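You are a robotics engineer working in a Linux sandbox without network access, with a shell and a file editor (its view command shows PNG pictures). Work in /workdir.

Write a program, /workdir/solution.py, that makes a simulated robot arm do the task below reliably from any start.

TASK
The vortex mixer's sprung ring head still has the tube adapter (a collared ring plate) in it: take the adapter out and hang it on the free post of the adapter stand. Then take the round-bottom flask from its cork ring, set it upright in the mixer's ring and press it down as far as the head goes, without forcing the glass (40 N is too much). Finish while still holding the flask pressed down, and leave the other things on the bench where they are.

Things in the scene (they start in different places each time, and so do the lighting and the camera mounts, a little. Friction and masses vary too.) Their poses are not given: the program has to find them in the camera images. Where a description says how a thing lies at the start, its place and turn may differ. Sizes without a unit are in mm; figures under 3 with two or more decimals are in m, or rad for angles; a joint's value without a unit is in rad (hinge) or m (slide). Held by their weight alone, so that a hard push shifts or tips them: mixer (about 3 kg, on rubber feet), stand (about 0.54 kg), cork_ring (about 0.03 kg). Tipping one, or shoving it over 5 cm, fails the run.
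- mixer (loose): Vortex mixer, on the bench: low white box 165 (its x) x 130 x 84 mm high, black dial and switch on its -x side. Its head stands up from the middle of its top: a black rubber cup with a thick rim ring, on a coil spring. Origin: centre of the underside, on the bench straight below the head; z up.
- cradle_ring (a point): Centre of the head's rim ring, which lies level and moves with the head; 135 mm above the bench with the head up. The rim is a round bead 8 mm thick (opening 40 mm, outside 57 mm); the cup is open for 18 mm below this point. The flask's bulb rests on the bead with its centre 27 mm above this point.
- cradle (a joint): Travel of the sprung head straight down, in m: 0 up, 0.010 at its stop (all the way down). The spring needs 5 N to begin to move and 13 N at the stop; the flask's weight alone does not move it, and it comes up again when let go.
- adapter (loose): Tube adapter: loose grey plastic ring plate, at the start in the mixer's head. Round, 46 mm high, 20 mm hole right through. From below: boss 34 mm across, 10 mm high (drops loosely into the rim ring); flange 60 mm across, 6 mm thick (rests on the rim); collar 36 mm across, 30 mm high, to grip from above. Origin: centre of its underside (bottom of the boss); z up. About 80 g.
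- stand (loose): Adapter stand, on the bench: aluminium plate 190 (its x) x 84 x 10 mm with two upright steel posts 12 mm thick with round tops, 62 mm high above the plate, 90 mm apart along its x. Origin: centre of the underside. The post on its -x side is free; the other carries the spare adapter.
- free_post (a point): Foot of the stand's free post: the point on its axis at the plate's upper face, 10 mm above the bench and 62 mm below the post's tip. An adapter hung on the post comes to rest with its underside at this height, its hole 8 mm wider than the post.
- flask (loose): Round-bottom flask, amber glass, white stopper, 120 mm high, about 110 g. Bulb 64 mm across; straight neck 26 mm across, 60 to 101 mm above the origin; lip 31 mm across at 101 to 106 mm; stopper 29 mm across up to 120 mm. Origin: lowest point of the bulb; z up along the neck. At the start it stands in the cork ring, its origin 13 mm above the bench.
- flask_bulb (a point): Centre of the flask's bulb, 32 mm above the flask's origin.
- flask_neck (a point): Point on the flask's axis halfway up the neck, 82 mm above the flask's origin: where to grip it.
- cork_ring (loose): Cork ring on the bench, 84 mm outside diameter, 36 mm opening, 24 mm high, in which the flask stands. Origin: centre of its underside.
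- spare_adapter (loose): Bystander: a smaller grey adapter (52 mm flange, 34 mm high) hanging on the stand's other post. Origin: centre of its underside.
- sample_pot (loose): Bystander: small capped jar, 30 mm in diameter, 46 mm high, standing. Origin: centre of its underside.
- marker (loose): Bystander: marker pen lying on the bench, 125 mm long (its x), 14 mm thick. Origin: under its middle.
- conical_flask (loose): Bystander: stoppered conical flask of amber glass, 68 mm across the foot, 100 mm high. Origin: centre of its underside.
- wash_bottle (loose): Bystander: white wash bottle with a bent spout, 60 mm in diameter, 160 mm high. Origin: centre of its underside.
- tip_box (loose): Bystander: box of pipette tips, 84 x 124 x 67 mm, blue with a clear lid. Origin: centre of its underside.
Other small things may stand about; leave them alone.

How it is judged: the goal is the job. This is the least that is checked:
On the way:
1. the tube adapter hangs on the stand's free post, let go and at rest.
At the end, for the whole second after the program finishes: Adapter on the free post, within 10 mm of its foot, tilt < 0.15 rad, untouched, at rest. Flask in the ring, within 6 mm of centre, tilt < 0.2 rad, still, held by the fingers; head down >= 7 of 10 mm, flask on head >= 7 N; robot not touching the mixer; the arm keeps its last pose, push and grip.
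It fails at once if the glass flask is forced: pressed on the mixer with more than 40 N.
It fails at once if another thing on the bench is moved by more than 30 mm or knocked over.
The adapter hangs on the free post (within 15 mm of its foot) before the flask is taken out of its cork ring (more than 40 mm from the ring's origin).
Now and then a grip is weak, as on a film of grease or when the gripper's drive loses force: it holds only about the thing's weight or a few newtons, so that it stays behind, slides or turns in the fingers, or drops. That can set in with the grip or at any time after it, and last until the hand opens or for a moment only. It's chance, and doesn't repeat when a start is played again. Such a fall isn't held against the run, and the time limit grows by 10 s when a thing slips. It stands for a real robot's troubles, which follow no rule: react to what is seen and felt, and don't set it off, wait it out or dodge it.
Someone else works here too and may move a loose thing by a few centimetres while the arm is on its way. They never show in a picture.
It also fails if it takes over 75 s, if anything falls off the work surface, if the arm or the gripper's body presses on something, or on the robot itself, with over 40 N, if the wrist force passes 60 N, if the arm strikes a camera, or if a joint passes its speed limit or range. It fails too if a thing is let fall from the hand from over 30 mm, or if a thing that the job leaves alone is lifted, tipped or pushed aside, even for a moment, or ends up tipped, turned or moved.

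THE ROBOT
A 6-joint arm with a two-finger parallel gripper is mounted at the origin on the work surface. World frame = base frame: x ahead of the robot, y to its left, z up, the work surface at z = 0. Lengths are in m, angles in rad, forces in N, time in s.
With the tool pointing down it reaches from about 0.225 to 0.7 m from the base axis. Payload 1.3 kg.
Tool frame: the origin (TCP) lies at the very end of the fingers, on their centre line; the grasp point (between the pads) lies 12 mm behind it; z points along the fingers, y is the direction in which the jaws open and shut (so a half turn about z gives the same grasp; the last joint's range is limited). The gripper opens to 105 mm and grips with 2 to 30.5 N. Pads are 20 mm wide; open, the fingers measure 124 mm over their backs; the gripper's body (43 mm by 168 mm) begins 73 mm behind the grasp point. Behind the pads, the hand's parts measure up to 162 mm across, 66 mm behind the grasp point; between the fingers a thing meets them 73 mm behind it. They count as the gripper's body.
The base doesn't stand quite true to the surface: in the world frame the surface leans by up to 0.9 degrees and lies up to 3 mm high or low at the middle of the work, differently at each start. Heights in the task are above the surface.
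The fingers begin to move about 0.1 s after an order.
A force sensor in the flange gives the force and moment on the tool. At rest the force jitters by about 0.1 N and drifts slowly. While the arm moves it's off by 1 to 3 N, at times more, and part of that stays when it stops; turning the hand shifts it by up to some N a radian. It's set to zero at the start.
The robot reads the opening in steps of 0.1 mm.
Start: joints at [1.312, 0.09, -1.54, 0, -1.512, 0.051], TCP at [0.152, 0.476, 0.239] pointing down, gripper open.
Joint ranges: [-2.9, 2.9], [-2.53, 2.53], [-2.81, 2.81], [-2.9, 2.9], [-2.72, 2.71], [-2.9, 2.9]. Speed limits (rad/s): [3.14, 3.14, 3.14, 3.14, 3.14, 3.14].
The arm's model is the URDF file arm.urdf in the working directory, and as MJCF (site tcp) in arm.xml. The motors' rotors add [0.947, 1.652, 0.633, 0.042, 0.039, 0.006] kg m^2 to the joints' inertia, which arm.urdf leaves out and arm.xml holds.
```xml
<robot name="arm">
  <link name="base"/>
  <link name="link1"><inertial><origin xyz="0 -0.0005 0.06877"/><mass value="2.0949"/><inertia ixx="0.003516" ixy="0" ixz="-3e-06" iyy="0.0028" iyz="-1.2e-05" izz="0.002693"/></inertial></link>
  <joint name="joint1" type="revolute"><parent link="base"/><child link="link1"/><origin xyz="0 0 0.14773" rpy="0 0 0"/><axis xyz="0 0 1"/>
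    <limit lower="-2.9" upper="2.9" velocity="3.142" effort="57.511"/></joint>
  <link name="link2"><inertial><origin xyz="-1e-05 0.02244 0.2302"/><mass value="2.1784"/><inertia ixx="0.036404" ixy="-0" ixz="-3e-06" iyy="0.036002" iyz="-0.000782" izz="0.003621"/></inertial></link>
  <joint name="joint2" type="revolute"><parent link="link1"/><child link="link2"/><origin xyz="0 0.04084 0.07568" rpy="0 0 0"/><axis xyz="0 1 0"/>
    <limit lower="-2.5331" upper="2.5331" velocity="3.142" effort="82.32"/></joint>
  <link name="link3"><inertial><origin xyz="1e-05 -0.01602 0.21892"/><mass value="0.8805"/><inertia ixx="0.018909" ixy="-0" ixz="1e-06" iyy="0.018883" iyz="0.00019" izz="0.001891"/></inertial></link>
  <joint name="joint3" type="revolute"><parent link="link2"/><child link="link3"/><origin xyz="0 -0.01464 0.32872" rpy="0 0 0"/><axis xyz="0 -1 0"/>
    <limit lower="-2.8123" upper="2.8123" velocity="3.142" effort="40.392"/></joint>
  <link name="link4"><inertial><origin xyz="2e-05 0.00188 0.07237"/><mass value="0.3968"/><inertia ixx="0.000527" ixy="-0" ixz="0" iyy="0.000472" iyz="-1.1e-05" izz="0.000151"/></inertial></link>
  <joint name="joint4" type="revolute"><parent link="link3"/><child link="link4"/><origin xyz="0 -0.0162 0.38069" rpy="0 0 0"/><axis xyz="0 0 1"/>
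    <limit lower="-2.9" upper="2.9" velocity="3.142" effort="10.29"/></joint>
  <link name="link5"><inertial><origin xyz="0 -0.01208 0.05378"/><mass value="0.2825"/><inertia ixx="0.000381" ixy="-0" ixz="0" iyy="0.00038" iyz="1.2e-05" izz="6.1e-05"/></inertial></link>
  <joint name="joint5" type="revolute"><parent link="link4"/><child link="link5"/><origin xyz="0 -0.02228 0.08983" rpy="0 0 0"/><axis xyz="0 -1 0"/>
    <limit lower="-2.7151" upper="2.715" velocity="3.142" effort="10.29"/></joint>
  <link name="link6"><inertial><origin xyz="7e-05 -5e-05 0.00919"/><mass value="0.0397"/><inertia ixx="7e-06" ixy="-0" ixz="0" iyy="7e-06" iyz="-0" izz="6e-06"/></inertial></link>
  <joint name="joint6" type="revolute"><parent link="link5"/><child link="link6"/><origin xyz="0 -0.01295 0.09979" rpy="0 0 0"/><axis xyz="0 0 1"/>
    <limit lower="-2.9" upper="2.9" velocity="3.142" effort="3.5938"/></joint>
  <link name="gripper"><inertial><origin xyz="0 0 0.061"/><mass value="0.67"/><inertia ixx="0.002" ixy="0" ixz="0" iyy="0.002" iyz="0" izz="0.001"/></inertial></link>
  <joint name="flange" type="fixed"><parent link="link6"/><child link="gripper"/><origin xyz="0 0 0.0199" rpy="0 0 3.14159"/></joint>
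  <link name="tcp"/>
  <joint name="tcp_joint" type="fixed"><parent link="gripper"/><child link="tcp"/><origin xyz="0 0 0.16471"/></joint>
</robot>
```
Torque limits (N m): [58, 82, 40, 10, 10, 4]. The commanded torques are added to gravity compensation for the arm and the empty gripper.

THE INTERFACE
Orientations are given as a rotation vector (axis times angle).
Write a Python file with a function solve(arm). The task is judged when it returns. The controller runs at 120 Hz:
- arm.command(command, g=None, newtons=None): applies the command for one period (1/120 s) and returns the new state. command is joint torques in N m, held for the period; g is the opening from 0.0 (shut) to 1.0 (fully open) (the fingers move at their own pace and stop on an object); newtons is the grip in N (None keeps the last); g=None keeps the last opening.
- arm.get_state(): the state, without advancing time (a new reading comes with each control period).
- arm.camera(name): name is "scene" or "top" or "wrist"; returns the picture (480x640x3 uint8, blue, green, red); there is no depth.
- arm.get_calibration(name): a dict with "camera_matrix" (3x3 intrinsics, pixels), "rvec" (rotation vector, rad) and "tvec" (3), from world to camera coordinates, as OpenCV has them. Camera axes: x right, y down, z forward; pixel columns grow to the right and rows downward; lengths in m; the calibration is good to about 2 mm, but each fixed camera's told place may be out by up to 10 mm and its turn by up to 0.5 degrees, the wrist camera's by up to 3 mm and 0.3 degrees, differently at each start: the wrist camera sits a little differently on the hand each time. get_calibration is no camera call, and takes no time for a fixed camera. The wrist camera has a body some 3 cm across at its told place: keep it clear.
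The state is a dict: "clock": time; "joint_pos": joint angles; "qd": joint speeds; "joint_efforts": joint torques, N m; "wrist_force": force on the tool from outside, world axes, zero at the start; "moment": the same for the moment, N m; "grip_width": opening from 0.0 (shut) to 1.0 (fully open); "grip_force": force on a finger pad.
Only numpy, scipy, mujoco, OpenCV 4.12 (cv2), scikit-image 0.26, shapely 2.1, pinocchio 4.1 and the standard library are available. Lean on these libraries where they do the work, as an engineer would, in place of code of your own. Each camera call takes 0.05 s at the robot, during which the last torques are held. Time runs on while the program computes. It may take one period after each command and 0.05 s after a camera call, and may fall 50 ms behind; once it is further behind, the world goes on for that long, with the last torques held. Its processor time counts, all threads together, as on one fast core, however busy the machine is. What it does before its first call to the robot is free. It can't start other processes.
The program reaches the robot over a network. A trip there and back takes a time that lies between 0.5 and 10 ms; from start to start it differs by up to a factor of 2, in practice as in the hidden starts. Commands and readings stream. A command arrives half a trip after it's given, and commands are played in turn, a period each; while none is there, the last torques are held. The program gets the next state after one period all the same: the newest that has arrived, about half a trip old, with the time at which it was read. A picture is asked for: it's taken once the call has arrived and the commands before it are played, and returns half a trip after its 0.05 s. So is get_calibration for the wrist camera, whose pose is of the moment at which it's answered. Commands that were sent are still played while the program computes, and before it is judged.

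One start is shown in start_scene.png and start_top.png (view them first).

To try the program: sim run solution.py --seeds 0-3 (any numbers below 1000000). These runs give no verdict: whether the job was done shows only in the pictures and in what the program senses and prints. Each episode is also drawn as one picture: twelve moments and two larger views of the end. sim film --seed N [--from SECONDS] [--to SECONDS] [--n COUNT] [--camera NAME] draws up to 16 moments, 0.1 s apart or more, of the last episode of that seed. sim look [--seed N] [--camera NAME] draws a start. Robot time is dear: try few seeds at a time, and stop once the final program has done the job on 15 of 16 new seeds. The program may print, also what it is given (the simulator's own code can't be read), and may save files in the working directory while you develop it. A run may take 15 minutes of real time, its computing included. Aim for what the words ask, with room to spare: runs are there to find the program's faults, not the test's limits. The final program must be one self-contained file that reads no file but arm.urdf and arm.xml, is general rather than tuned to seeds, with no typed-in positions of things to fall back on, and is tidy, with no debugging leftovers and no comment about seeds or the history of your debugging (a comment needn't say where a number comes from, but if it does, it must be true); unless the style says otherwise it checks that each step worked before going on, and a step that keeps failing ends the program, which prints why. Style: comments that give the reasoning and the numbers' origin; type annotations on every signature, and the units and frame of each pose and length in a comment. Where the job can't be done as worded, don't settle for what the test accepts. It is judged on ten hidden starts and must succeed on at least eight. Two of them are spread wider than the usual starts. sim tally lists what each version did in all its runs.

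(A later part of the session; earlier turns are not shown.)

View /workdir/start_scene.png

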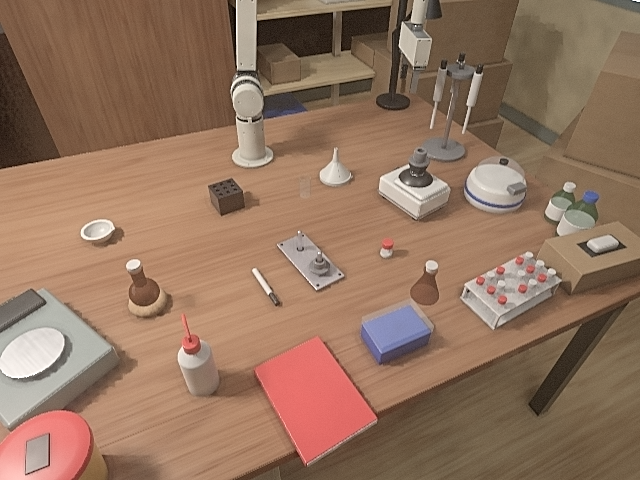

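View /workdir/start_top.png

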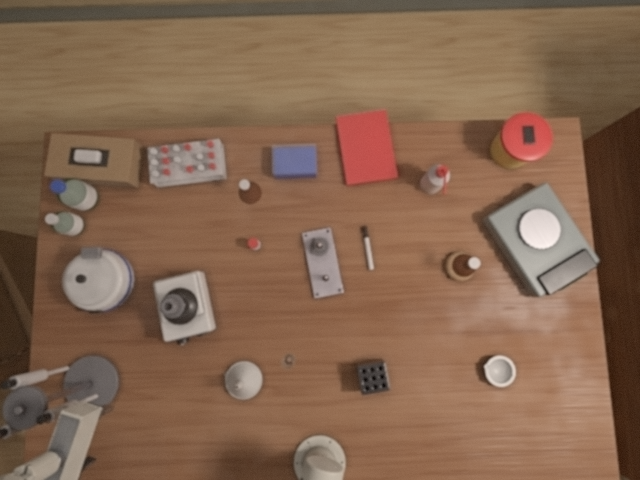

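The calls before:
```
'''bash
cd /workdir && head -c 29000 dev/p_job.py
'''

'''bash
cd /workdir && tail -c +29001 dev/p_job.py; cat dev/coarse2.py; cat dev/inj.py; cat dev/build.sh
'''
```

```text
# ---------------------------------------------------------------------------------------
# The two things that are handled
# ---------------------------------------------------------------------------------------

# How far a guess may be out (one standard deviation): shifts in m, then turns in rad.
# The bench itself may be 3 mm high or low and lean by 0.9 degrees, hence the heights.
MIXER_DOUBT = np.diag([0.01, 0.01, 0.004, 0.0, 0.0, 0.0])
STAND_DOUBT = np.diag([0.01, 0.01, 0.004, 0.0, 0.0, 0.1])
LOOSE_DOUBT = np.diag([0.01, 0.01, 0.004, 0.04, 0.04, 0.04])
MOUNT_DOUBT = np.diag([0.002, 0.002, 0.002, 0.003, 0.003, 0.003])     # tool axes
HELD_DOUBT = np.diag([0.003, 0.003, 0.003, 0.03, 0.03, 0.03])


@dataclass(frozen=True, eq=False)
class Item:
    """A round thing to be picked up. Heights are in m, along its axis from its origin."""
    name: str
    shape: Shape
    places: tuple[str, str]  # where it may stand: see Job.place
    height: float
    width: float             # m, between the pads when it is gripped
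    tips: float              # height of the fingertips in a grip from above
    waist: float             # height at which the pads cross it in a grip from the side
    seat: float              # m, mixer frame: its origin when it stands in the mixer's ring
    pivot: float             # height of the point about which it leans in a ring
    # How it may be found after a fall: tilt of its axis (rad), height of `pivot` (m).
    falls: tuple[tuple[float, float], ...]

    def grip(self, lean: float) -> Pose:
        """Its pose in the tool frame, gripped with its top leaning `lean` (rad) to the camera."""
        axes = rotation([0.0, np.pi - lean, 0.0])
        if lean == 0.0:
            return Pose(self.tips * UP, axes)
        return Pose(-0.01 * UP - self.waist * axes[:, 2], axes)      # fingertips 10 mm past it

    def leaning(self, home: Pose, tilt: float) -> list[Pose]:
        """World poses leaning from `home` by `tilt` (rad) all round, about 0.26 rad apart."""
        count = max(1, round(24 * np.sin(tilt)))
        return [home.swung(tilt * heading(2 * np.pi * k / count), home.along(self.pivot))
                for k in range(count)]

    def fallen(self, point: Array) -> list[Pose]:
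        """World poses that it may have after a fall onto the surface at `point` (m, world)."""
        return [pose for tilt, height in self.falls
                for pose in self.leaning(upright(point + (height - self.pivot) * UP), tilt)]


# The fingertips stop 5 mm above the adapter's flange, and 12 mm past the flask's grip point.
# The adapter lands upright, or on the edges of flange and collar, whose radii give the tilt
# and height. The flask is bottom-heavy: it rocks on its bulb and ends up standing.
TUBE_ADAPTER = Item("adapter", ADAPTER, ("ring", "post"), ADAPTER_HEIGHT, COLLAR_WIDTH,
                    tips=0.021, waist=0.033, seat=ADAPTER_SEAT, pivot=0.016,
                    falls=((0.0, 0.016), (1.95, 0.028)))
ROUND_FLASK = Item("flask", FLASK, ("cork", "ring"), FLASK_HEIGHT, STOPPER_WIDTH,
                   tips=0.070, waist=0.082, seat=FLASK_SEAT, pivot=BULB_RADIUS,
                   falls=tuple((tilt, BULB_RADIUS) for tilt in (0.0, 0.2, 0.42, 0.66, 0.9)))


# ---------------------------------------------------------------------------------------
# The job
# ---------------------------------------------------------------------------------------

ATTEMPTS = 5
CRUISE_HEIGHT = 0.21         # m, of the fingertips: the adapter in the mixer reaches 0.175
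CARRY_HEIGHT = 0.18          # m, of a carried thing's underside: the wash bottle is 0.16 high
SWING_HEIGHT = 0.31          # m, of the TCP: a flask in the ring reaches 0.25
APPROACH_OPENING = 0.075     # m: some 20 mm to spare on each side of collar and neck
GRIP_FORCE = 30.0            # N, near the most there is: the press goes through friction
PRESS_FORCE = 20.0           # N: well over the spring's 13 N at the stop, half of too much
SLIP = 0.004                 # m; smaller shifts in the fingers are near the fits' own scatter
RIVAL_MARGIN = 15            # outline points by which a new pose must beat the expected one
SIDE_LEAN = 1.4              # rad: in a side grip the hand stays 10 degrees above level


class Job:
    """What is known of the bench, and the steps of the task. All poses are in the world
    frame, except `in_hand` and `mount`, which are in the tool frame."""

    def __init__(self, arm: Any) -> None:
        self.arm, self.robot = arm, Robot(arm)
        self.matrix, camera = self.calibration("wrist")
        self.mount = self.robot.tool.inverse() @ camera
        # The start is close to the tall things at the bench's end. Turned a little away from
        # them and drawn in, the arm is clear of those and leaves the top camera a free view.
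        aside = bearing(self.robot.goal.p) - 0.2
        self.parked = hand_down(at_height(0.36 * heading(aside), 0.28), aside)
        self.held: Item | None = None
        self.in_hand = upright(np.zeros(3))
        self.robot.move(self.parked)
        self.first = self.overview = self.top_plan()
        self.mixer = self.first.find_mixer()
        self.stand = self.first.facing_spare(self.first.find_plate(np.arange(24) * np.pi / 24))
        self.cork = self.first.find_flask()      # the flask's pose in its cork ring
        # Where each thing is expected to be, by the names in `place`; None if it is lost.
        self.expected: dict[Item, str | None] = {TUBE_ADAPTER: "ring", ROUND_FLASK: "cork"}

    def run(self) -> None:
        for step in (self.calibrate, self.move_adapter, self.move_flask):
            for attempt in range(ATTEMPTS):
                try:
                    if attempt:
                        self.back_off()
                    step()
                    break
                except Setback as setback:
                    print(f"{self.robot.clock:.1f} s, {step.__name__}: {setback}")
            else:
                print(f"Giving up: {step.__name__} failed {ATTEMPTS} times.")
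                self.robot.rest()
                return
        print(f"{self.robot.clock:.1f} s: adapter hung up, flask held down in the mixer's head.")

    # ----- seeing -----

    def calibration(self, name: str) -> tuple[Array, Pose]:
        """A camera's intrinsic matrix (pixels) and told world pose."""
        told = self.arm.get_calibration(name)
        world = Pose(np.ravel(told["tvec"]), rotation(told["rvec"]))
        return np.array(told["camera_matrix"]), world.inverse()

    def top_plan(self) -> Plan:
        """The bench in front of the robot, as the top camera sees it now."""
        self.robot.rest()
        matrix, camera = self.calibration("top")
        view = View(self.arm.camera("top"), matrix, upright(np.zeros(3)), camera)
        return Plan(view, np.array([0.0, -0.75]), np.array([0.9, 0.75]), 0.003)

    def look(self) -> View:
        """A wrist picture at rest. A held thing is measured in it and then masked."""
        self.robot.rest()
        image = self.arm.camera("wrist")
        self.robot.state = self.arm.get_state()
        view = View(image, self.matrix, self.robot.tool, self.mount)
        view.mask_hand(self.robot.opening)
        if self.held:
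            self.measure_held(view, self.held)
            view.mask_thing(self.held.shape, view.carrier @ self.in_hand)
        return view

    def measure_held(self, view: View, item: Item) -> None:
        """Bring `in_hand` up to date: in a weak grip a thing slides, swings or drops out."""
        self.check_held()
        tool = view.carrier
        guess = tool @ self.in_hand
        found = fit([view], item.shape, guess, HELD_DOUBT)
        if found.support < item.shape.trust + 0.1:
            # Sliding is up or down; swinging is mostly about the line between the pads.
            turns = [tool.R @ [x, y, 0.0] for x, y in ((0, 0), (0.08, 0), (-0.08, 0), (0, 0.1),
                                                       (0, -0.1), (0, 0.25), (0, -0.25))]
            guesses = [guess.shifted(-slide * UP).swung(turn, guess.along(item.height - 0.01))
                       for slide in np.arange(-0.012, 0.045, 0.006) for turn in turns]
            other = search(view, item.shape, guesses, 0.005, HELD_DOUBT)
            found = other if other.merit > found.merit + RIVAL_MARGIN else found
        if found.support < item.shape.trust:
            return       # the jaws' width says that it is still there; touch must do the rest
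        seen = tool.inverse() @ found.pose
        shift, turn = seen.p - self.in_hand.p, np.cross(self.in_hand.R[:, 2], seen.R[:, 2])
        # The fingers hide much of it, so a small change is more likely scatter than slip.
        small = np.linalg.norm(shift) < 0.003 and np.linalg.norm(turn) < 0.05
        self.in_hand = self.in_hand.nudged(0.3 * np.r_[shift, turn]) if small else seen

    def check_held(self) -> None:
        """Raise a setback if the jaws have shut on nothing."""
        if self.held and self.robot.opening < 0.015:
            item, self.held = self.held, None
            self.expected[item] = None
            raise Setback(f"the {item.name} has slipped out of the fingers")

    @staticmethod
    def nearby(view: View, point: Array) -> Plan:
        """Plan of a wrist picture around a world point (m)."""
        plan = Plan(view, point[:2] - 0.2, point[:2] + 0.2, 0.002)
        plan.allowed &= np.hypot(plan.x - point[0], plan.y - point[1]) < 0.1
        return plan

    def measure_mixer(self, view: View) -> None:
        found = fit([view], MIXER, self.mixer, MIXER_DOUBT)
        if found.support < 0.9:
            guess = self.nearby(view, self.mixer.p).find_mixer().shifted(self.mixer.p[2] * UP)
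            found = max(found, search(view, MIXER, [guess], 0.02, MIXER_DOUBT),
                        key=lambda each: each.merit)
        if found.support < MIXER.trust:
            raise Setback("the mixer is not to be seen where it was")
        self.mixer = found.pose

    def measure_stand(self, view: View) -> None:
        found = fit([view], STAND, self.stand, STAND_DOUBT)
        if found.support < 0.93:
            yaws = bearing(self.stand.R[:, 0]) + np.linspace(-0.6, 0.6, 15)
            guess = self.nearby(view, self.stand.p).find_plate(yaws).shifted(self.stand.p[2] * UP)
            found = max(found, search(view, STAND, [guess], 0.02, STAND_DOUBT),
                        key=lambda each: each.merit)
        if found.support < STAND.trust:
            raise Setback("the stand is not to be seen where it was")
        self.stand = found.pose

    def measure_loose(self, view: View, item: Item, guess: Pose, span: float = 0.06) -> Pose:
        """World pose of a thing at `guess`, or leaning, or up to `span` (m) away from there."""
        found = fit([view], item.shape, guess, LOOSE_DOUBT)
        if found.support < item.shape.trust + 0.1:
            if guess.tilt < 1.0:
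                guesses = [pose for tilt in (0.0, 0.25, 0.5) for pose in item.leaning(guess, tilt)]
            else:                            # on its side it rolls round in a circle
                guesses = [guess.swung(turn * UP, guess.along(item.pivot))
                           for turn in np.linspace(-1.5, 1.5, 13)]
            other = search(view, item.shape, guesses, span, LOOSE_DOUBT)
            found = other if other.merit > found.merit + RIVAL_MARGIN else found
        return self.believe(item, found)

    def believe(self, item: Item, found: Fit) -> Pose:
        """The world pose from a fit, if it is a good one and is not of the spare adapter."""
        spare = self.stand.to_parent(POST_FOOT * [-1, 1, 1])
        if found.support < item.shape.trust or level_distance(found.pose.along(0.02), spare) < 0.03:
            self.expected[item] = None
            raise Setback(f"the {item.name} is not to be seen where it was")
        return found.pose

    @property
    def post(self) -> Pose:
        """World pose of the adapter when it hangs on the free post."""
        return upright(self.stand.to_parent(POST_FOOT))

    def in_ring(self, item: Item) -> Pose:
        """World pose of a thing that stands in the mixer's ring, head up."""
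        return upright(self.mixer.along(item.seat))

    def look_down_on(self, point: Array, yaw: float | None = None) -> View:
        """A wrist picture from 0.1 m or more above the world point `point` (m), the fingers
        drawn back so that the camera, 74 mm off their axis, looks nearly straight down."""
        yaw = bearing(point) if yaw is None else yaw
        above = at_height(point, max(point[2] + 0.1, CRUISE_HEIGHT)) - 0.04 * heading(yaw)
        self.travel(hand_down(above, yaw))
        return self.look()

    def find(self, item: Item) -> Pose:
        """World pose of a thing that is not in the hand: in one of its places, or fallen."""
        self.robot.opening_goal = APPROACH_OPENING
        if self.expected[item]:
            return self.find_in(item, self.expected[item])
        lost_at = self.robot.goal.p
        self.travel(self.parked)
        plan = self.overview = self.top_plan()
        colour = plan.mid_grey if item is TUBE_ADAPTER else np.maximum(plan.amber, plan.white)
        # Beyond the parked hand the search would take the arm among the tall things.
        zone = np.abs(np.arctan2(plan.y, plan.x)) < bearing(self.parked.p) - 0.1
        for point in plan.newcomers(self.first.view, colour, zone):
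            # The plan is drawn for things on the bench: one up in the ring shows well aside.
            place = self.place_near(item, point, 0.07)
            with suppress(Setback):
                if place:
                    return self.find_in(item, place)
            with suppress(Setback):
                return self.find_fallen(item, point)
        for place in sorted(item.places, key=lambda name: level_distance(self.place(item, name).p, lost_at)):
            with suppress(Setback):
                return self.find_in(item, place)
        raise Setback(f"the {item.name} is nowhere to be seen")

    def find_fallen(self, item: Item, point: Array) -> Pose:
        """World pose of a thing that has come to rest near `point` (m, world, on the bench)."""
        floors = [(self.mixer.p[2] + self.stand.p[2]) / 4]       # half way to their heights
        if level_distance(point, self.stand.p) < 0.1:
            floors.append(self.post.p[2])
        if level_distance(point, self.mixer.p) < 0.1:
            floors.append(self.mixer.along(DOME_HEIGHT)[2])
        view = self.look_down_on(point + (item.height - 0.02) * UP)
        guesses = [pose for z in floors for pose in item.fallen(at_height(point, z))]
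        poses = [self.believe(item, search(view, item.shape, guesses, 0.045, LOOSE_DOUBT))]
        # It may still be rolling or rocking, the flask for some 15 s. Three looks must agree,
        # since two might straddle the end of a swing.
        deadline = self.robot.clock + 18.0
        while len(poses) < 3 or np.ptp([p.along(item.height) for p in poses[-3:]], axis=0).max() > 0.005:
            if self.robot.clock > deadline:
                raise Setback(f"the {item.name} does not come to rest")
            self.robot.hold(0.15)
            view = self.look()
            found = fit([view], item.shape, poses[-1], LOOSE_DOUBT)
            if found.support < item.shape.trust + 0.1:
                centre = poses[-1].along(item.pivot)
                guesses = [pose for z in floors for pose in item.fallen(at_height(centre, z))]
                found = search(view, item.shape, guesses, 0.045, LOOSE_DOUBT)
            poses.append(self.believe(item, found))
        return poses[-1]

    def place(self, item: Item, name: str) -> Pose:
        """World pose of a thing in the mixer's "ring", on the "post" or in the "cork" ring."""
        return {"ring": self.in_ring(item), "post": self.post, "cork": self.cork}[name]

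    def place_near(self, item: Item, point: Array, radius: float) -> str | None:
        """Name of the thing's place within `radius` (m) of the world point `point`, if any."""
        return next((name for name in item.places
                     if level_distance(self.place(item, name).p, point) < radius), None)

    def find_in(self, item: Item, place: str) -> Pose:
        """World pose of a thing in the named place, which is itself measured again first."""
        view = self.look_down_on(self.place(item, place).along(item.height))
        if place == "ring":
            # A flask in the ring hides some of the dome; the mixer is then taken as it was.
            with suppress(Setback):
                self.measure_mixer(view)
        elif place == "post":
            self.measure_stand(view)
        else:
            self.cork = self.nearby(view, self.cork.p).find_flask()
        return self.measure_loose(view, item, self.place(item, place), 0.04 if place == "cork" else 0.02)

    # ----- moving about -----

    def safe_height(self) -> float:
        """Height (m) of the TCP at which the hand and what it holds pass over everything."""
        if not self.held:
            return CRUISE_HEIGHT
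        tool = self.robot.goal
        thing = tool @ self.in_hand
        lowest = min(thing.along(z)[2] - radius * np.sin(thing.tilt)
                     for z, radius in self.held.shape.profile)
        return CARRY_HEIGHT + tool.p[2] - lowest

    def rise(self, limit: float = BUMP_FORCE) -> None:
        """Go straight up to the safe height, if below it."""
        climb = self.safe_height() - self.robot.goal.p[2]
        if climb > 0.003:
            self.robot.move(within_reach(self.robot.goal.shifted(climb * UP)), 0.3, limit)

    def travel(self, goal: Pose) -> None:
        """Take the tool to the world pose `goal`, or to the safe height above it."""
        self.rise()
        self.check_held()
        climb = max(self.safe_height() - goal.p[2], 0.0)
        self.robot.move(within_reach(goal.shifted(climb * UP)))
        self.check_held()

    def back_off(self) -> None:
        """After a setback: get up and clear, keeping hold of whatever is in the hand."""
        self.robot.push = np.zeros(3)
        with suppress(Setback):
            self.check_held()
        self.rise(limit=2 * BUMP_FORCE)      # the force of a contact falls away as the hand lifts
        if self.robot.goal.tilt < np.pi - 0.8:
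            self.swing_down()

    def swing_down(self) -> None:
        """From a level hand, rise clear of the mixer and point the hand down again."""
        level = self.robot.goal
        above = at_height(level.p, SWING_HEIGHT)
        self.robot.move(Pose(above, level.R), 0.3)
        self.robot.move(within_reach(hand_down(above, bearing(level.R[:, 1]) + np.pi / 2)))

    def by_clearance(self, point: Array, yaws: Array, xs: Sequence[float], ys: Sequence[float],
                     z: float) -> Array:
        """`yaws` (rad, preferred first), sorted by how little clutter of height `z` (m) lies
        under the hand when it is at the world point `point` (m). The hand's footprint is
        the grid of `xs` along the yaw by +-`ys` across it (m)."""
        plan = self.overview
        clutter = plan.clutter(z, self.stand)
        footprint = np.array([(x, side * y, 0.0) for x in xs for y in ys for side in (-1, 1)])
        costs = []
        for rank, yaw in enumerate(yaws):
            spots = upright(point, yaw).to_parent(footprint)[:, :2] - [plan.x[0, 0], plan.y[0, 0]]
            costs.append(map_coordinates(clutter, spots.T / plan.cell, order=1).mean() + 0.01 * rank)
        return yaws[np.argsort(costs)]

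    def has_room(self, item: Item, tool: Pose) -> bool:
        """Whether the hand at the world pose `tool` keeps its camera, the corners of its body
        and its open fingers off the mixer, the posts and a flask that is not the `item`."""
        corners = [(x, y, -0.078) for x in (-0.022, 0.022) for y in (-0.084, 0.0, 0.084)]
        fingers = [(0.0, y, 0.0) for y in (-0.048, 0.048)]
        points = np.vstack([tool.to_parent(np.array(corners + fingers)),
                            (tool @ self.mount).p - 0.015 * UP])
        # Upright cylinders as (foot, radius, height) in m; the mixer's turn is not known,
        # so its housing counts with its half width.
        bodies = [(self.mixer.p, 0.065, DOME_HEIGHT), (self.mixer.p, 0.029, 0.139),
                  *((self.stand.to_parent(POST_FOOT * [s, 1, 1]), 0.006, POST_HEIGHT) for s in (1, -1))]
        if item is not ROUND_FLASK:
            bodies += [(self.cork.p, BULB_RADIUS, 2 * BULB_RADIUS), (self.cork.p, 0.016, FLASK_HEIGHT)]
        return not any(level_distance(point, foot) < radius + 0.01 and point[2] < foot[2] + height
                       for point in points for foot, radius, height in bodies)

    # ----- picking up and putting down -----

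    def grasp_for(self, item: Item, pose: Pose) -> tuple[Pose, Pose]:
        """World poses of the tool clear of, and then around, a thing at the world pose `pose`."""
        if pose.tilt > SIDE_LEAN + 0.75:
            raise Setback(f"the {item.name} is upside down, and cannot be turned over")
        if pose.tilt < 0.55:                 # from above, the hand tilting with the thing
            grip, standoff = item.grip(0.0), item.height - item.tips + 0.02
            yaws = bearing(pose.p) + np.array([0.0, 0.4, -0.4, 0.8, -0.8, 1.2, -1.2, 1.6])
            tips = pose.along(item.tips)
            if tips[2] < 0.12:               # low enough for the open fingers to meet a neighbour
                ys = (0.04, 0.055) if tips[2] > 0.075 else (0.04, 0.055, 0.08)   # and the body too
                yaws = self.by_clearance(tips, yaws, (-0.015, 0.015), ys, tips[2])
            grasps = [hand_for(pose, grip, yaw) for yaw in yaws]
        else:
            # From the side, the camera over the thing's top end. If joint 6 cannot turn that
            # far, a grip a little askew will do: the jaws turn the thing as they close.
            grip, standoff = item.grip(min(pose.tilt - 0.3, SIDE_LEAN)), 0.05
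            square = hand_for(pose, grip, bearing(pose.R[:, 2]))
            grasps = [square.swung(askew * UP, pose.along(item.waist))
                      for askew in (0.0, 0.15, -0.15, 0.3, -0.3, 0.45, -0.45)]
        for grasp in (grasp for grasp in grasps if self.has_room(item, grasp)):
            with suppress(Setback):          # with a little of joint 6's range left either way
                self.robot.plan(grasp.swung(0.03 * UP, grasp.p), self.robot.q_goal)
                self.robot.plan(grasp.swung(-0.03 * UP, grasp.p), self.robot.q_goal)
                return Pose(grasp.along(-standoff), grasp.R), grasp
        raise Setback(f"the hand cannot get at the {item.name}")

    def pick(self, item: Item, pose: Pose) -> None:
        """Grip a thing seen at the world pose `pose`, lift it a little and check the grip."""
        robot = self.robot
        hover, grasp = self.grasp_for(item, pose)
        if hover.p[2] < 0.14 or level_distance(hover.p, robot.goal.p) > 0.08:
            self.travel(hover)
        for _ in range(4):
            robot.move(hover, 0.3)
            before, pose = pose, self.measure_loose(self.look(), item, pose)
            moved = pose.along(item.tips) - before.along(item.tips)
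            if np.linalg.norm(moved) < 0.005 and pose.R[:, 2] @ before.R[:, 2] > np.cos(0.05):
                break
            hover, grasp = self.grasp_for(item, pose)
        else:
            raise Setback(f"the {item.name} does not keep still")
        robot.move(grasp.shifted(moved), 0.12, limit=7.0)
        before, pose = pose, self.measure_loose(self.look(), item, pose)
        if level_distance(pose.along(item.tips), before.along(item.tips)) > 0.005:
            raise Setback(f"the {item.name} has been moved")

        robot.set_jaws(0.0, GRIP_FORCE)
        width, force = robot.opening, robot.state["grip_force"]
        if abs(width - item.width) > 0.006 or force < 0.6 * GRIP_FORCE:
            robot.set_jaws(APPROACH_OPENING, GRIP_FORCE)
            raise Setback(f"a poor grip on the {item.name}: {width * 1e3:.0f} mm, {force:.0f} N")
        # Closing has centred the thing between the pads and turned its axis along them.
        seen, flat = robot.tool.inverse() @ pose, np.array([1.0, 0.0, 1.0])
        axes = rotation([0.0, np.arctan2(seen.R[0, 2], seen.R[2, 2]), 0.0])
        gripped = Pose(seen.along(item.waist) * flat - item.waist * axes[:, 2], axes)
        self.held, self.in_hand, start = item, gripped, robot.goal
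        robot.shift(0.02 * UP, 0.15)
        self.look()
        slip = np.linalg.norm(self.in_hand.along(item.waist) - gripped.along(item.waist))
        if slip > SLIP or robot.state["grip_force"] < 0.6 * GRIP_FORCE:
            # It is still over its place: set it back, so as not to carry it in a weak grip.
            gap = (robot.goal @ self.in_hand).p[2] - (start @ gripped).p[2]
            robot.feel_down(max(gap, 0.0), 0.04, 4.0)
            self.let_go()
            raise Setback(f"a weak grip on the {item.name}: it slid by {slip * 1e3:.0f} mm")

    def let_go(self) -> None:
        """Open the jaws on a thing that has been set down."""
        self.expected[self.held] = self.place_near(self.held, (self.robot.tool @ self.in_hand).p, 0.02)
        self.held = None
        self.robot.set_jaws(APPROACH_OPENING, GRIP_FORCE)

    def bring_over(self, target: Callable[[], Pose], measure: Callable[[View], None],
                   yaw: float, clearance: float) -> None:
        """Hold the thing upright `clearance` (m) above the world pose `target()`, which
        `measure` updates from each picture, until one confirms that it is lined up."""
        self.travel(hand_for(target(), self.in_hand, yaw).shifted(-0.03 * heading(yaw)))
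        measure(self.look())
        for _ in range(4):
            self.robot.move(hand_for(target().shifted(clearance * UP), self.in_hand, yaw), 0.3)
            measure(self.look())
            if level_distance((self.robot.tool @ self.in_hand).p, target().p) < 0.004:
                return
        raise Setback(f"the {self.held.name} cannot be lined up with its place")

    def set_down(self, target: Pose, yaw: float) -> None:
        """Lower the held thing onto its support at the world pose `target`, by touch."""
        robot = self.robot
        robot.move(hand_for(target.shifted(0.007 * UP), self.in_hand, yaw), 0.12, limit=6.0)
        robot.hold(0.05)
        touched = robot.feel_down(0.013, 0.02, 2.5)
        self.check_held()
        if not touched:
            # In a weak grip it slides up the pads instead of pushing back; a look will tell.
            before = self.in_hand
            self.look()
            if np.linalg.norm(self.in_hand.p - before.p) < 0.003:
                raise Setback(f"the {self.held.name} found no support")

    def stand_in_ring(self, item: Item) -> None:
        """Stand a thing that is held from the side in the mixer's ring, and let go of it.

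        The ring takes either thing, and is high enough for a level hand to clear the bench.
        """
        # The hand points outwards but well to one side, which keeps the wrist from its
        # singularity and the elbow from folding right up.
        yaws = bearing(self.mixer.p) + np.array([0.8, -0.8])
        yaw = self.by_clearance(self.mixer.p, yaws, (-0.08, -0.14, -0.22), (0.0, 0.05, 0.09), 0.14)[0]
        self.travel(hand_down(at_height(self.mixer.p, SWING_HEIGHT) - 0.04 * heading(yaw), yaw))
        self.measure_mixer(self.look())
        seat = self.in_ring(item)
        level = hand_for(seat, self.in_hand, yaw)
        self.robot.move(Pose(at_height(level.p, SWING_HEIGHT - 0.03), level.R))
        self.robot.move(level.shifted(0.035 * UP), 0.3)
        self.look()
        self.robot.move(hand_for(seat.shifted(0.02 * UP), self.in_hand, yaw), 0.2)
        self.set_down(seat, yaw)
        self.let_go()
        self.swing_down()

    def take(self, item: Item, pose: Pose | None) -> None:
        """Get a thing into a grip from above, from the world pose `pose` if not yet held."""
        if not self.held:
            self.pick(item, pose)
        if self.in_hand.tilt < np.pi - 0.45:
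            self.stand_in_ring(item)
            self.pick(item, self.find_in(item, "ring"))

    # ----- the steps -----

    def calibrate(self) -> None:
        """Correct the wrist camera's told mount. Seen from three sides the mixer's dome must
        come out in one place, which it does only if the mount is right."""
        views = []
        for turn in (1.0, 0.0, -1.0):
            top = self.mixer.along(ADAPTER_SEAT + ADAPTER_HEIGHT - 0.02)
            views.append(self.look_down_on(top, bearing(top) + turn))
            self.measure_mixer(views[-1])
        found = fit(views, MIXER, self.mixer, MIXER_DOUBT, MOUNT_DOUBT)
        if found.support < 0.85 or np.linalg.norm(found.mount.p - self.mount.p) > 0.007:
            raise Setback("the three views of the
```

```text
 mixer disagree")
        self.mixer, self.mount = found.pose, found.mount

    def hangs(self, adapter: Pose) -> bool:
        """Whether the adapter, at that world pose, is on the free post and all the way down."""
        offset = adapter.p - self.post.p
        return np.hypot(*offset[:2]) < 0.008 and abs(offset[2]) < 0.008 and adapter.tilt < 0.15

    def move_adapter(self) -> None:
        robot = self.robot
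        adapter = None if self.held else self.find(TUBE_ADAPTER)
        if adapter and self.hangs(adapter):
            return
        self.take(TUBE_ADAPTER, adapter)
        # With the jaws along the plate the hand's body hardly overhangs it, and the camera
        # sees all of it; turning towards the spare keeps the view if a neighbour is close.
        turns = np.array([1.57, -1.57, 1.1, -1.1, 0.6, -0.6, 0.0])
        yaw = self.by_clearance(self.post.p, bearing(self.stand.R[:, 0]) + turns,
                                (-0.02, 0.02), (0.06, 0.08, 0.1), 0.11)[0]
        self.bring_over(lambda: self.post, self.measure_stand, yaw, POST_HEIGHT + 0.015)
        robot.move(hand_for(self.post.shifted((POST_HEIGHT + 0.008) * UP), self.in_hand, yaw))
        self.set_down(self.post, yaw)
        self.measure_stand(self.look())
        if not self.hangs(robot.tool @ self.in_hand):
            raise Setback("the adapter has missed the post")
        self.let_go()
        robot.shift(0.09 * UP)
        view = self.look()
        self.measure_stand(view)
        if not self.hangs(self.measure_loose(view, TUBE_ADAPTER, self.post)):
            raise Setback("the adapter has not stayed on the post")

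    def move_flask(self) -> None:
        robot = self.robot
        self.take(ROUND_FLASK, None if self.held else self.find(ROUND_FLASK))
        yaw = bearing(self.mixer.p)
        if level_distance((robot.tool @ self.in_hand).p, self.mixer.p) > 0.004:
            self.bring_over(lambda: self.in_ring(ROUND_FLASK), self.measure_mixer, yaw, 0.02)
        seat = self.in_ring(ROUND_FLASK)
        if np.linalg.norm(self.in_hand.p - ROUND_FLASK.grip(0.0).p) > 0.012:
            self.set_down(seat, yaw)
            self.let_go()
            raise Setback("the flask has slid in the fingers, and is gripped again in the ring")
        robot.move(hand_for(seat.shifted(0.005 * UP), self.in_hand, yaw), 0.1, limit=6.0)
        robot.hold(0.15)
        self.press(seat)

    def press(self, seat: Pose) -> None:
        """Press the flask, held just above the world pose `seat`, down to the head's stop."""
        robot = self.robot
        free = robot.force[2]
        # Height (m) of the TCP at which to give up: the stop, and 6 mm for error and slip.
        floor = robot.tool.p[2] - (robot.tool @ self.in_hand).p[2] + seat.p[2] - HEAD_TRAVEL - 0.006

        def load() -> float:
            """Force (N) of the flask on the head."""
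            return float(robot.force[2] - free)

        def creep(speed: float) -> None:
            """One period at `speed` (m/s, up), with the load fed forward to keep the arm stiff."""
            robot.push += (-max(load(), 0.0) * UP - robot.push) * DT / 0.1
            robot.track(robot.goal.shifted(speed * DT * UP))

        deadline, head_up = robot.clock + 5.0, robot.tool.p[2]
        # A bulb that has met one side of the ring first rolls home once the wrist yields,
        # and sheds a few newtons; so it is left to settle, and the load is topped up.
        for _ in range(3):
            while load() < PRESS_FORCE and robot.tool.p[2] > floor and robot.clock < deadline:
                # The stop is hard (about 20 N/mm, measured), so it is approached slowly.
                creep(-0.012 if load() < 10.0 else -0.004)
                if load() < 3.5:             # N: the head does not start to move below 5
                    head_up = max(robot.tool.p[2], floor + HEAD_TRAVEL)
            robot.halt()
            robot.rest(0.2)
            robot.halt()
            if load() > PRESS_FORCE - 2.0 or robot.tool.p[2] < floor + 0.001:
                break
        try:
            view = self.look()
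            self.measure_mixer(view)
            robot.rest()
            flask, travel = view.carrier @ self.in_hand, head_up - robot.tool.p[2]
            off_centre = level_distance(flask.along(BULB_RADIUS), self.mixer.p)
            report = (f"{load():.1f} N, {travel * 1e3:.1f} mm of travel, "
                      f"{off_centre * 1e3:.1f} mm off centre, tilt {flask.tilt:.2f} rad")
            if not (15.0 < load() < 30.0 and HEAD_TRAVEL - 0.002 < travel < HEAD_TRAVEL + 0.005
                    and off_centre < 0.005 and flask.tilt < 0.12
                    and robot.state["grip_force"] > 0.6 * GRIP_FORCE):
                raise Setback(f"the press is not right: {report}")
            print(f"Pressed: {report}.")
        except Setback:
            # The spring would throw the flask if it were let go of with the head down.
            deadline = robot.clock + 2.0
            while load() > 2.0 and robot.clock < deadline:
                creep(0.012)
            robot.push = np.zeros(3)
            robot.halt()
            if self.held and level_distance((robot.tool @ self.in_hand).p, self.mixer.p) < 0.008:
                self.let_go()
            raise


def solve(arm: Any) -> None:
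    Job(arm).run()
import sys,pickle,glob,time; sys.path.insert(0,'dev')
from show import *
c=pickle.load(open(sorted(glob.glob('data/p0*'))[0],'rb'))['top'][0]
cam=Pose(c['tvec'],rotation(c['rvec'])).inverse()
b0=Plan.best; rec=[]
def best(s,score,z):
    p,cell=b0(s,score,z); sc=np.where(s.allowed&(np.hypot(s.x-p[0],s.y-p[1])>.08),score,-9); rec.append((score[cell],sc.max())); return p,cell
Plan.best=best; rows=[];ims=[]
for k in range(140):
    v=View(cv2.imread(f'data/look/top_{k}.png'),c['camera_matrix'],upright(np.zeros(3)),cam); P=Plan(v,np.array([0,-.75]),np.array([.9,.75]),.003); rec.clear()
    m=P.find_mixer(); f=P.find_flask(); s=P.facing_spare(P.find_plate(np.arange(24)*np.pi/24))
    L=lambda x,r: v.sample(v.light,s.to_parent(circle(.014,r,DARK).points+[x,0,0])); bare=np.median(L(0,.01))
    d=[np.median(abs(L(x,.018)-bare)) for x in (.045,-.045)]
    rows.append([k,*[b/a for a,b in rec],d[0],d[1],bearing(s.R[:,0]),*m.p[:2],*f.p[:2],*s.p[:2]])
r=np.array(rows); np.set_printoptions(precision=2)
for j,n in ((1,'mixer'),(2,'flask'),(3,'stand')): print(n,r[np.argsort(-r[:,j])[:5]][:,[0,j]].tolist())
print(r[np.argsort(r[:,4]-r[:,5])[:6]][:,[0,4,5,6]]); print(r[:,6:].min(0),r[:,6:].max(0)); print([np.hypot(r[:,j],r[:,j+1]).max() for j in (7,9,11)])

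# ---- dev fault injection ----
import json as _js
_I=_js.load(open('dev/inj.json'))
_send0=Robot.send; _ji=Job.__init__; _S={}
def _jinit(s,a): _ji(s,a); _S['job']=s
Job.__init__=_jinit
def _send(s,t):
    j=_S.get('job'); og,gg=s.opening_goal,s.grip_goal
    for k,f in enumerate(_I if j else []):
        st=_S.setdefault(k,{})
        if 't' not in st and j.held and j.held.name==f['item']:
            st.setdefault('t0',s.clock); st.setdefault('p0',s.goal.p)
            if (s.clock-st['t0']>=f.get('after',0) and level_distance(s.goal.p,st['p0'])>=f.get('dist',0) and (not f.get('press') or s.push[2]<-f['press'])):
                st['t']=s.clock; print('INJECT',f,'t=%.1f'%s.clock,s.goal.p.round(3))
        if 't' in st and not st.get('done'):
            if f['kind']=='drop':
                if s.clock-st['t']<f.get('len',.3): s.opening_goal=j.held.width+.006 if j.held else og
                else: st['done']=1
            else:
                if og>0 or s.clock-st['t']>f.get('len',99): st['done']=1
                else: s.grip_goal=f.get('N',2)
    hide=s.grip_goal!=gg
    _send0(s,t); s.opening_goal,s.grip_goal=og,gg
    if hide: s.state=dict(s.state,grip_force=30.)
Robot.send=_send
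cd /workdir; cat dev/p_head.py dev/p_robot.py dev/p_vision.py dev/p_job.py > dev/cur.py; cat dev/cur.py $1 dev/wrap.py > dev/rec.py
```

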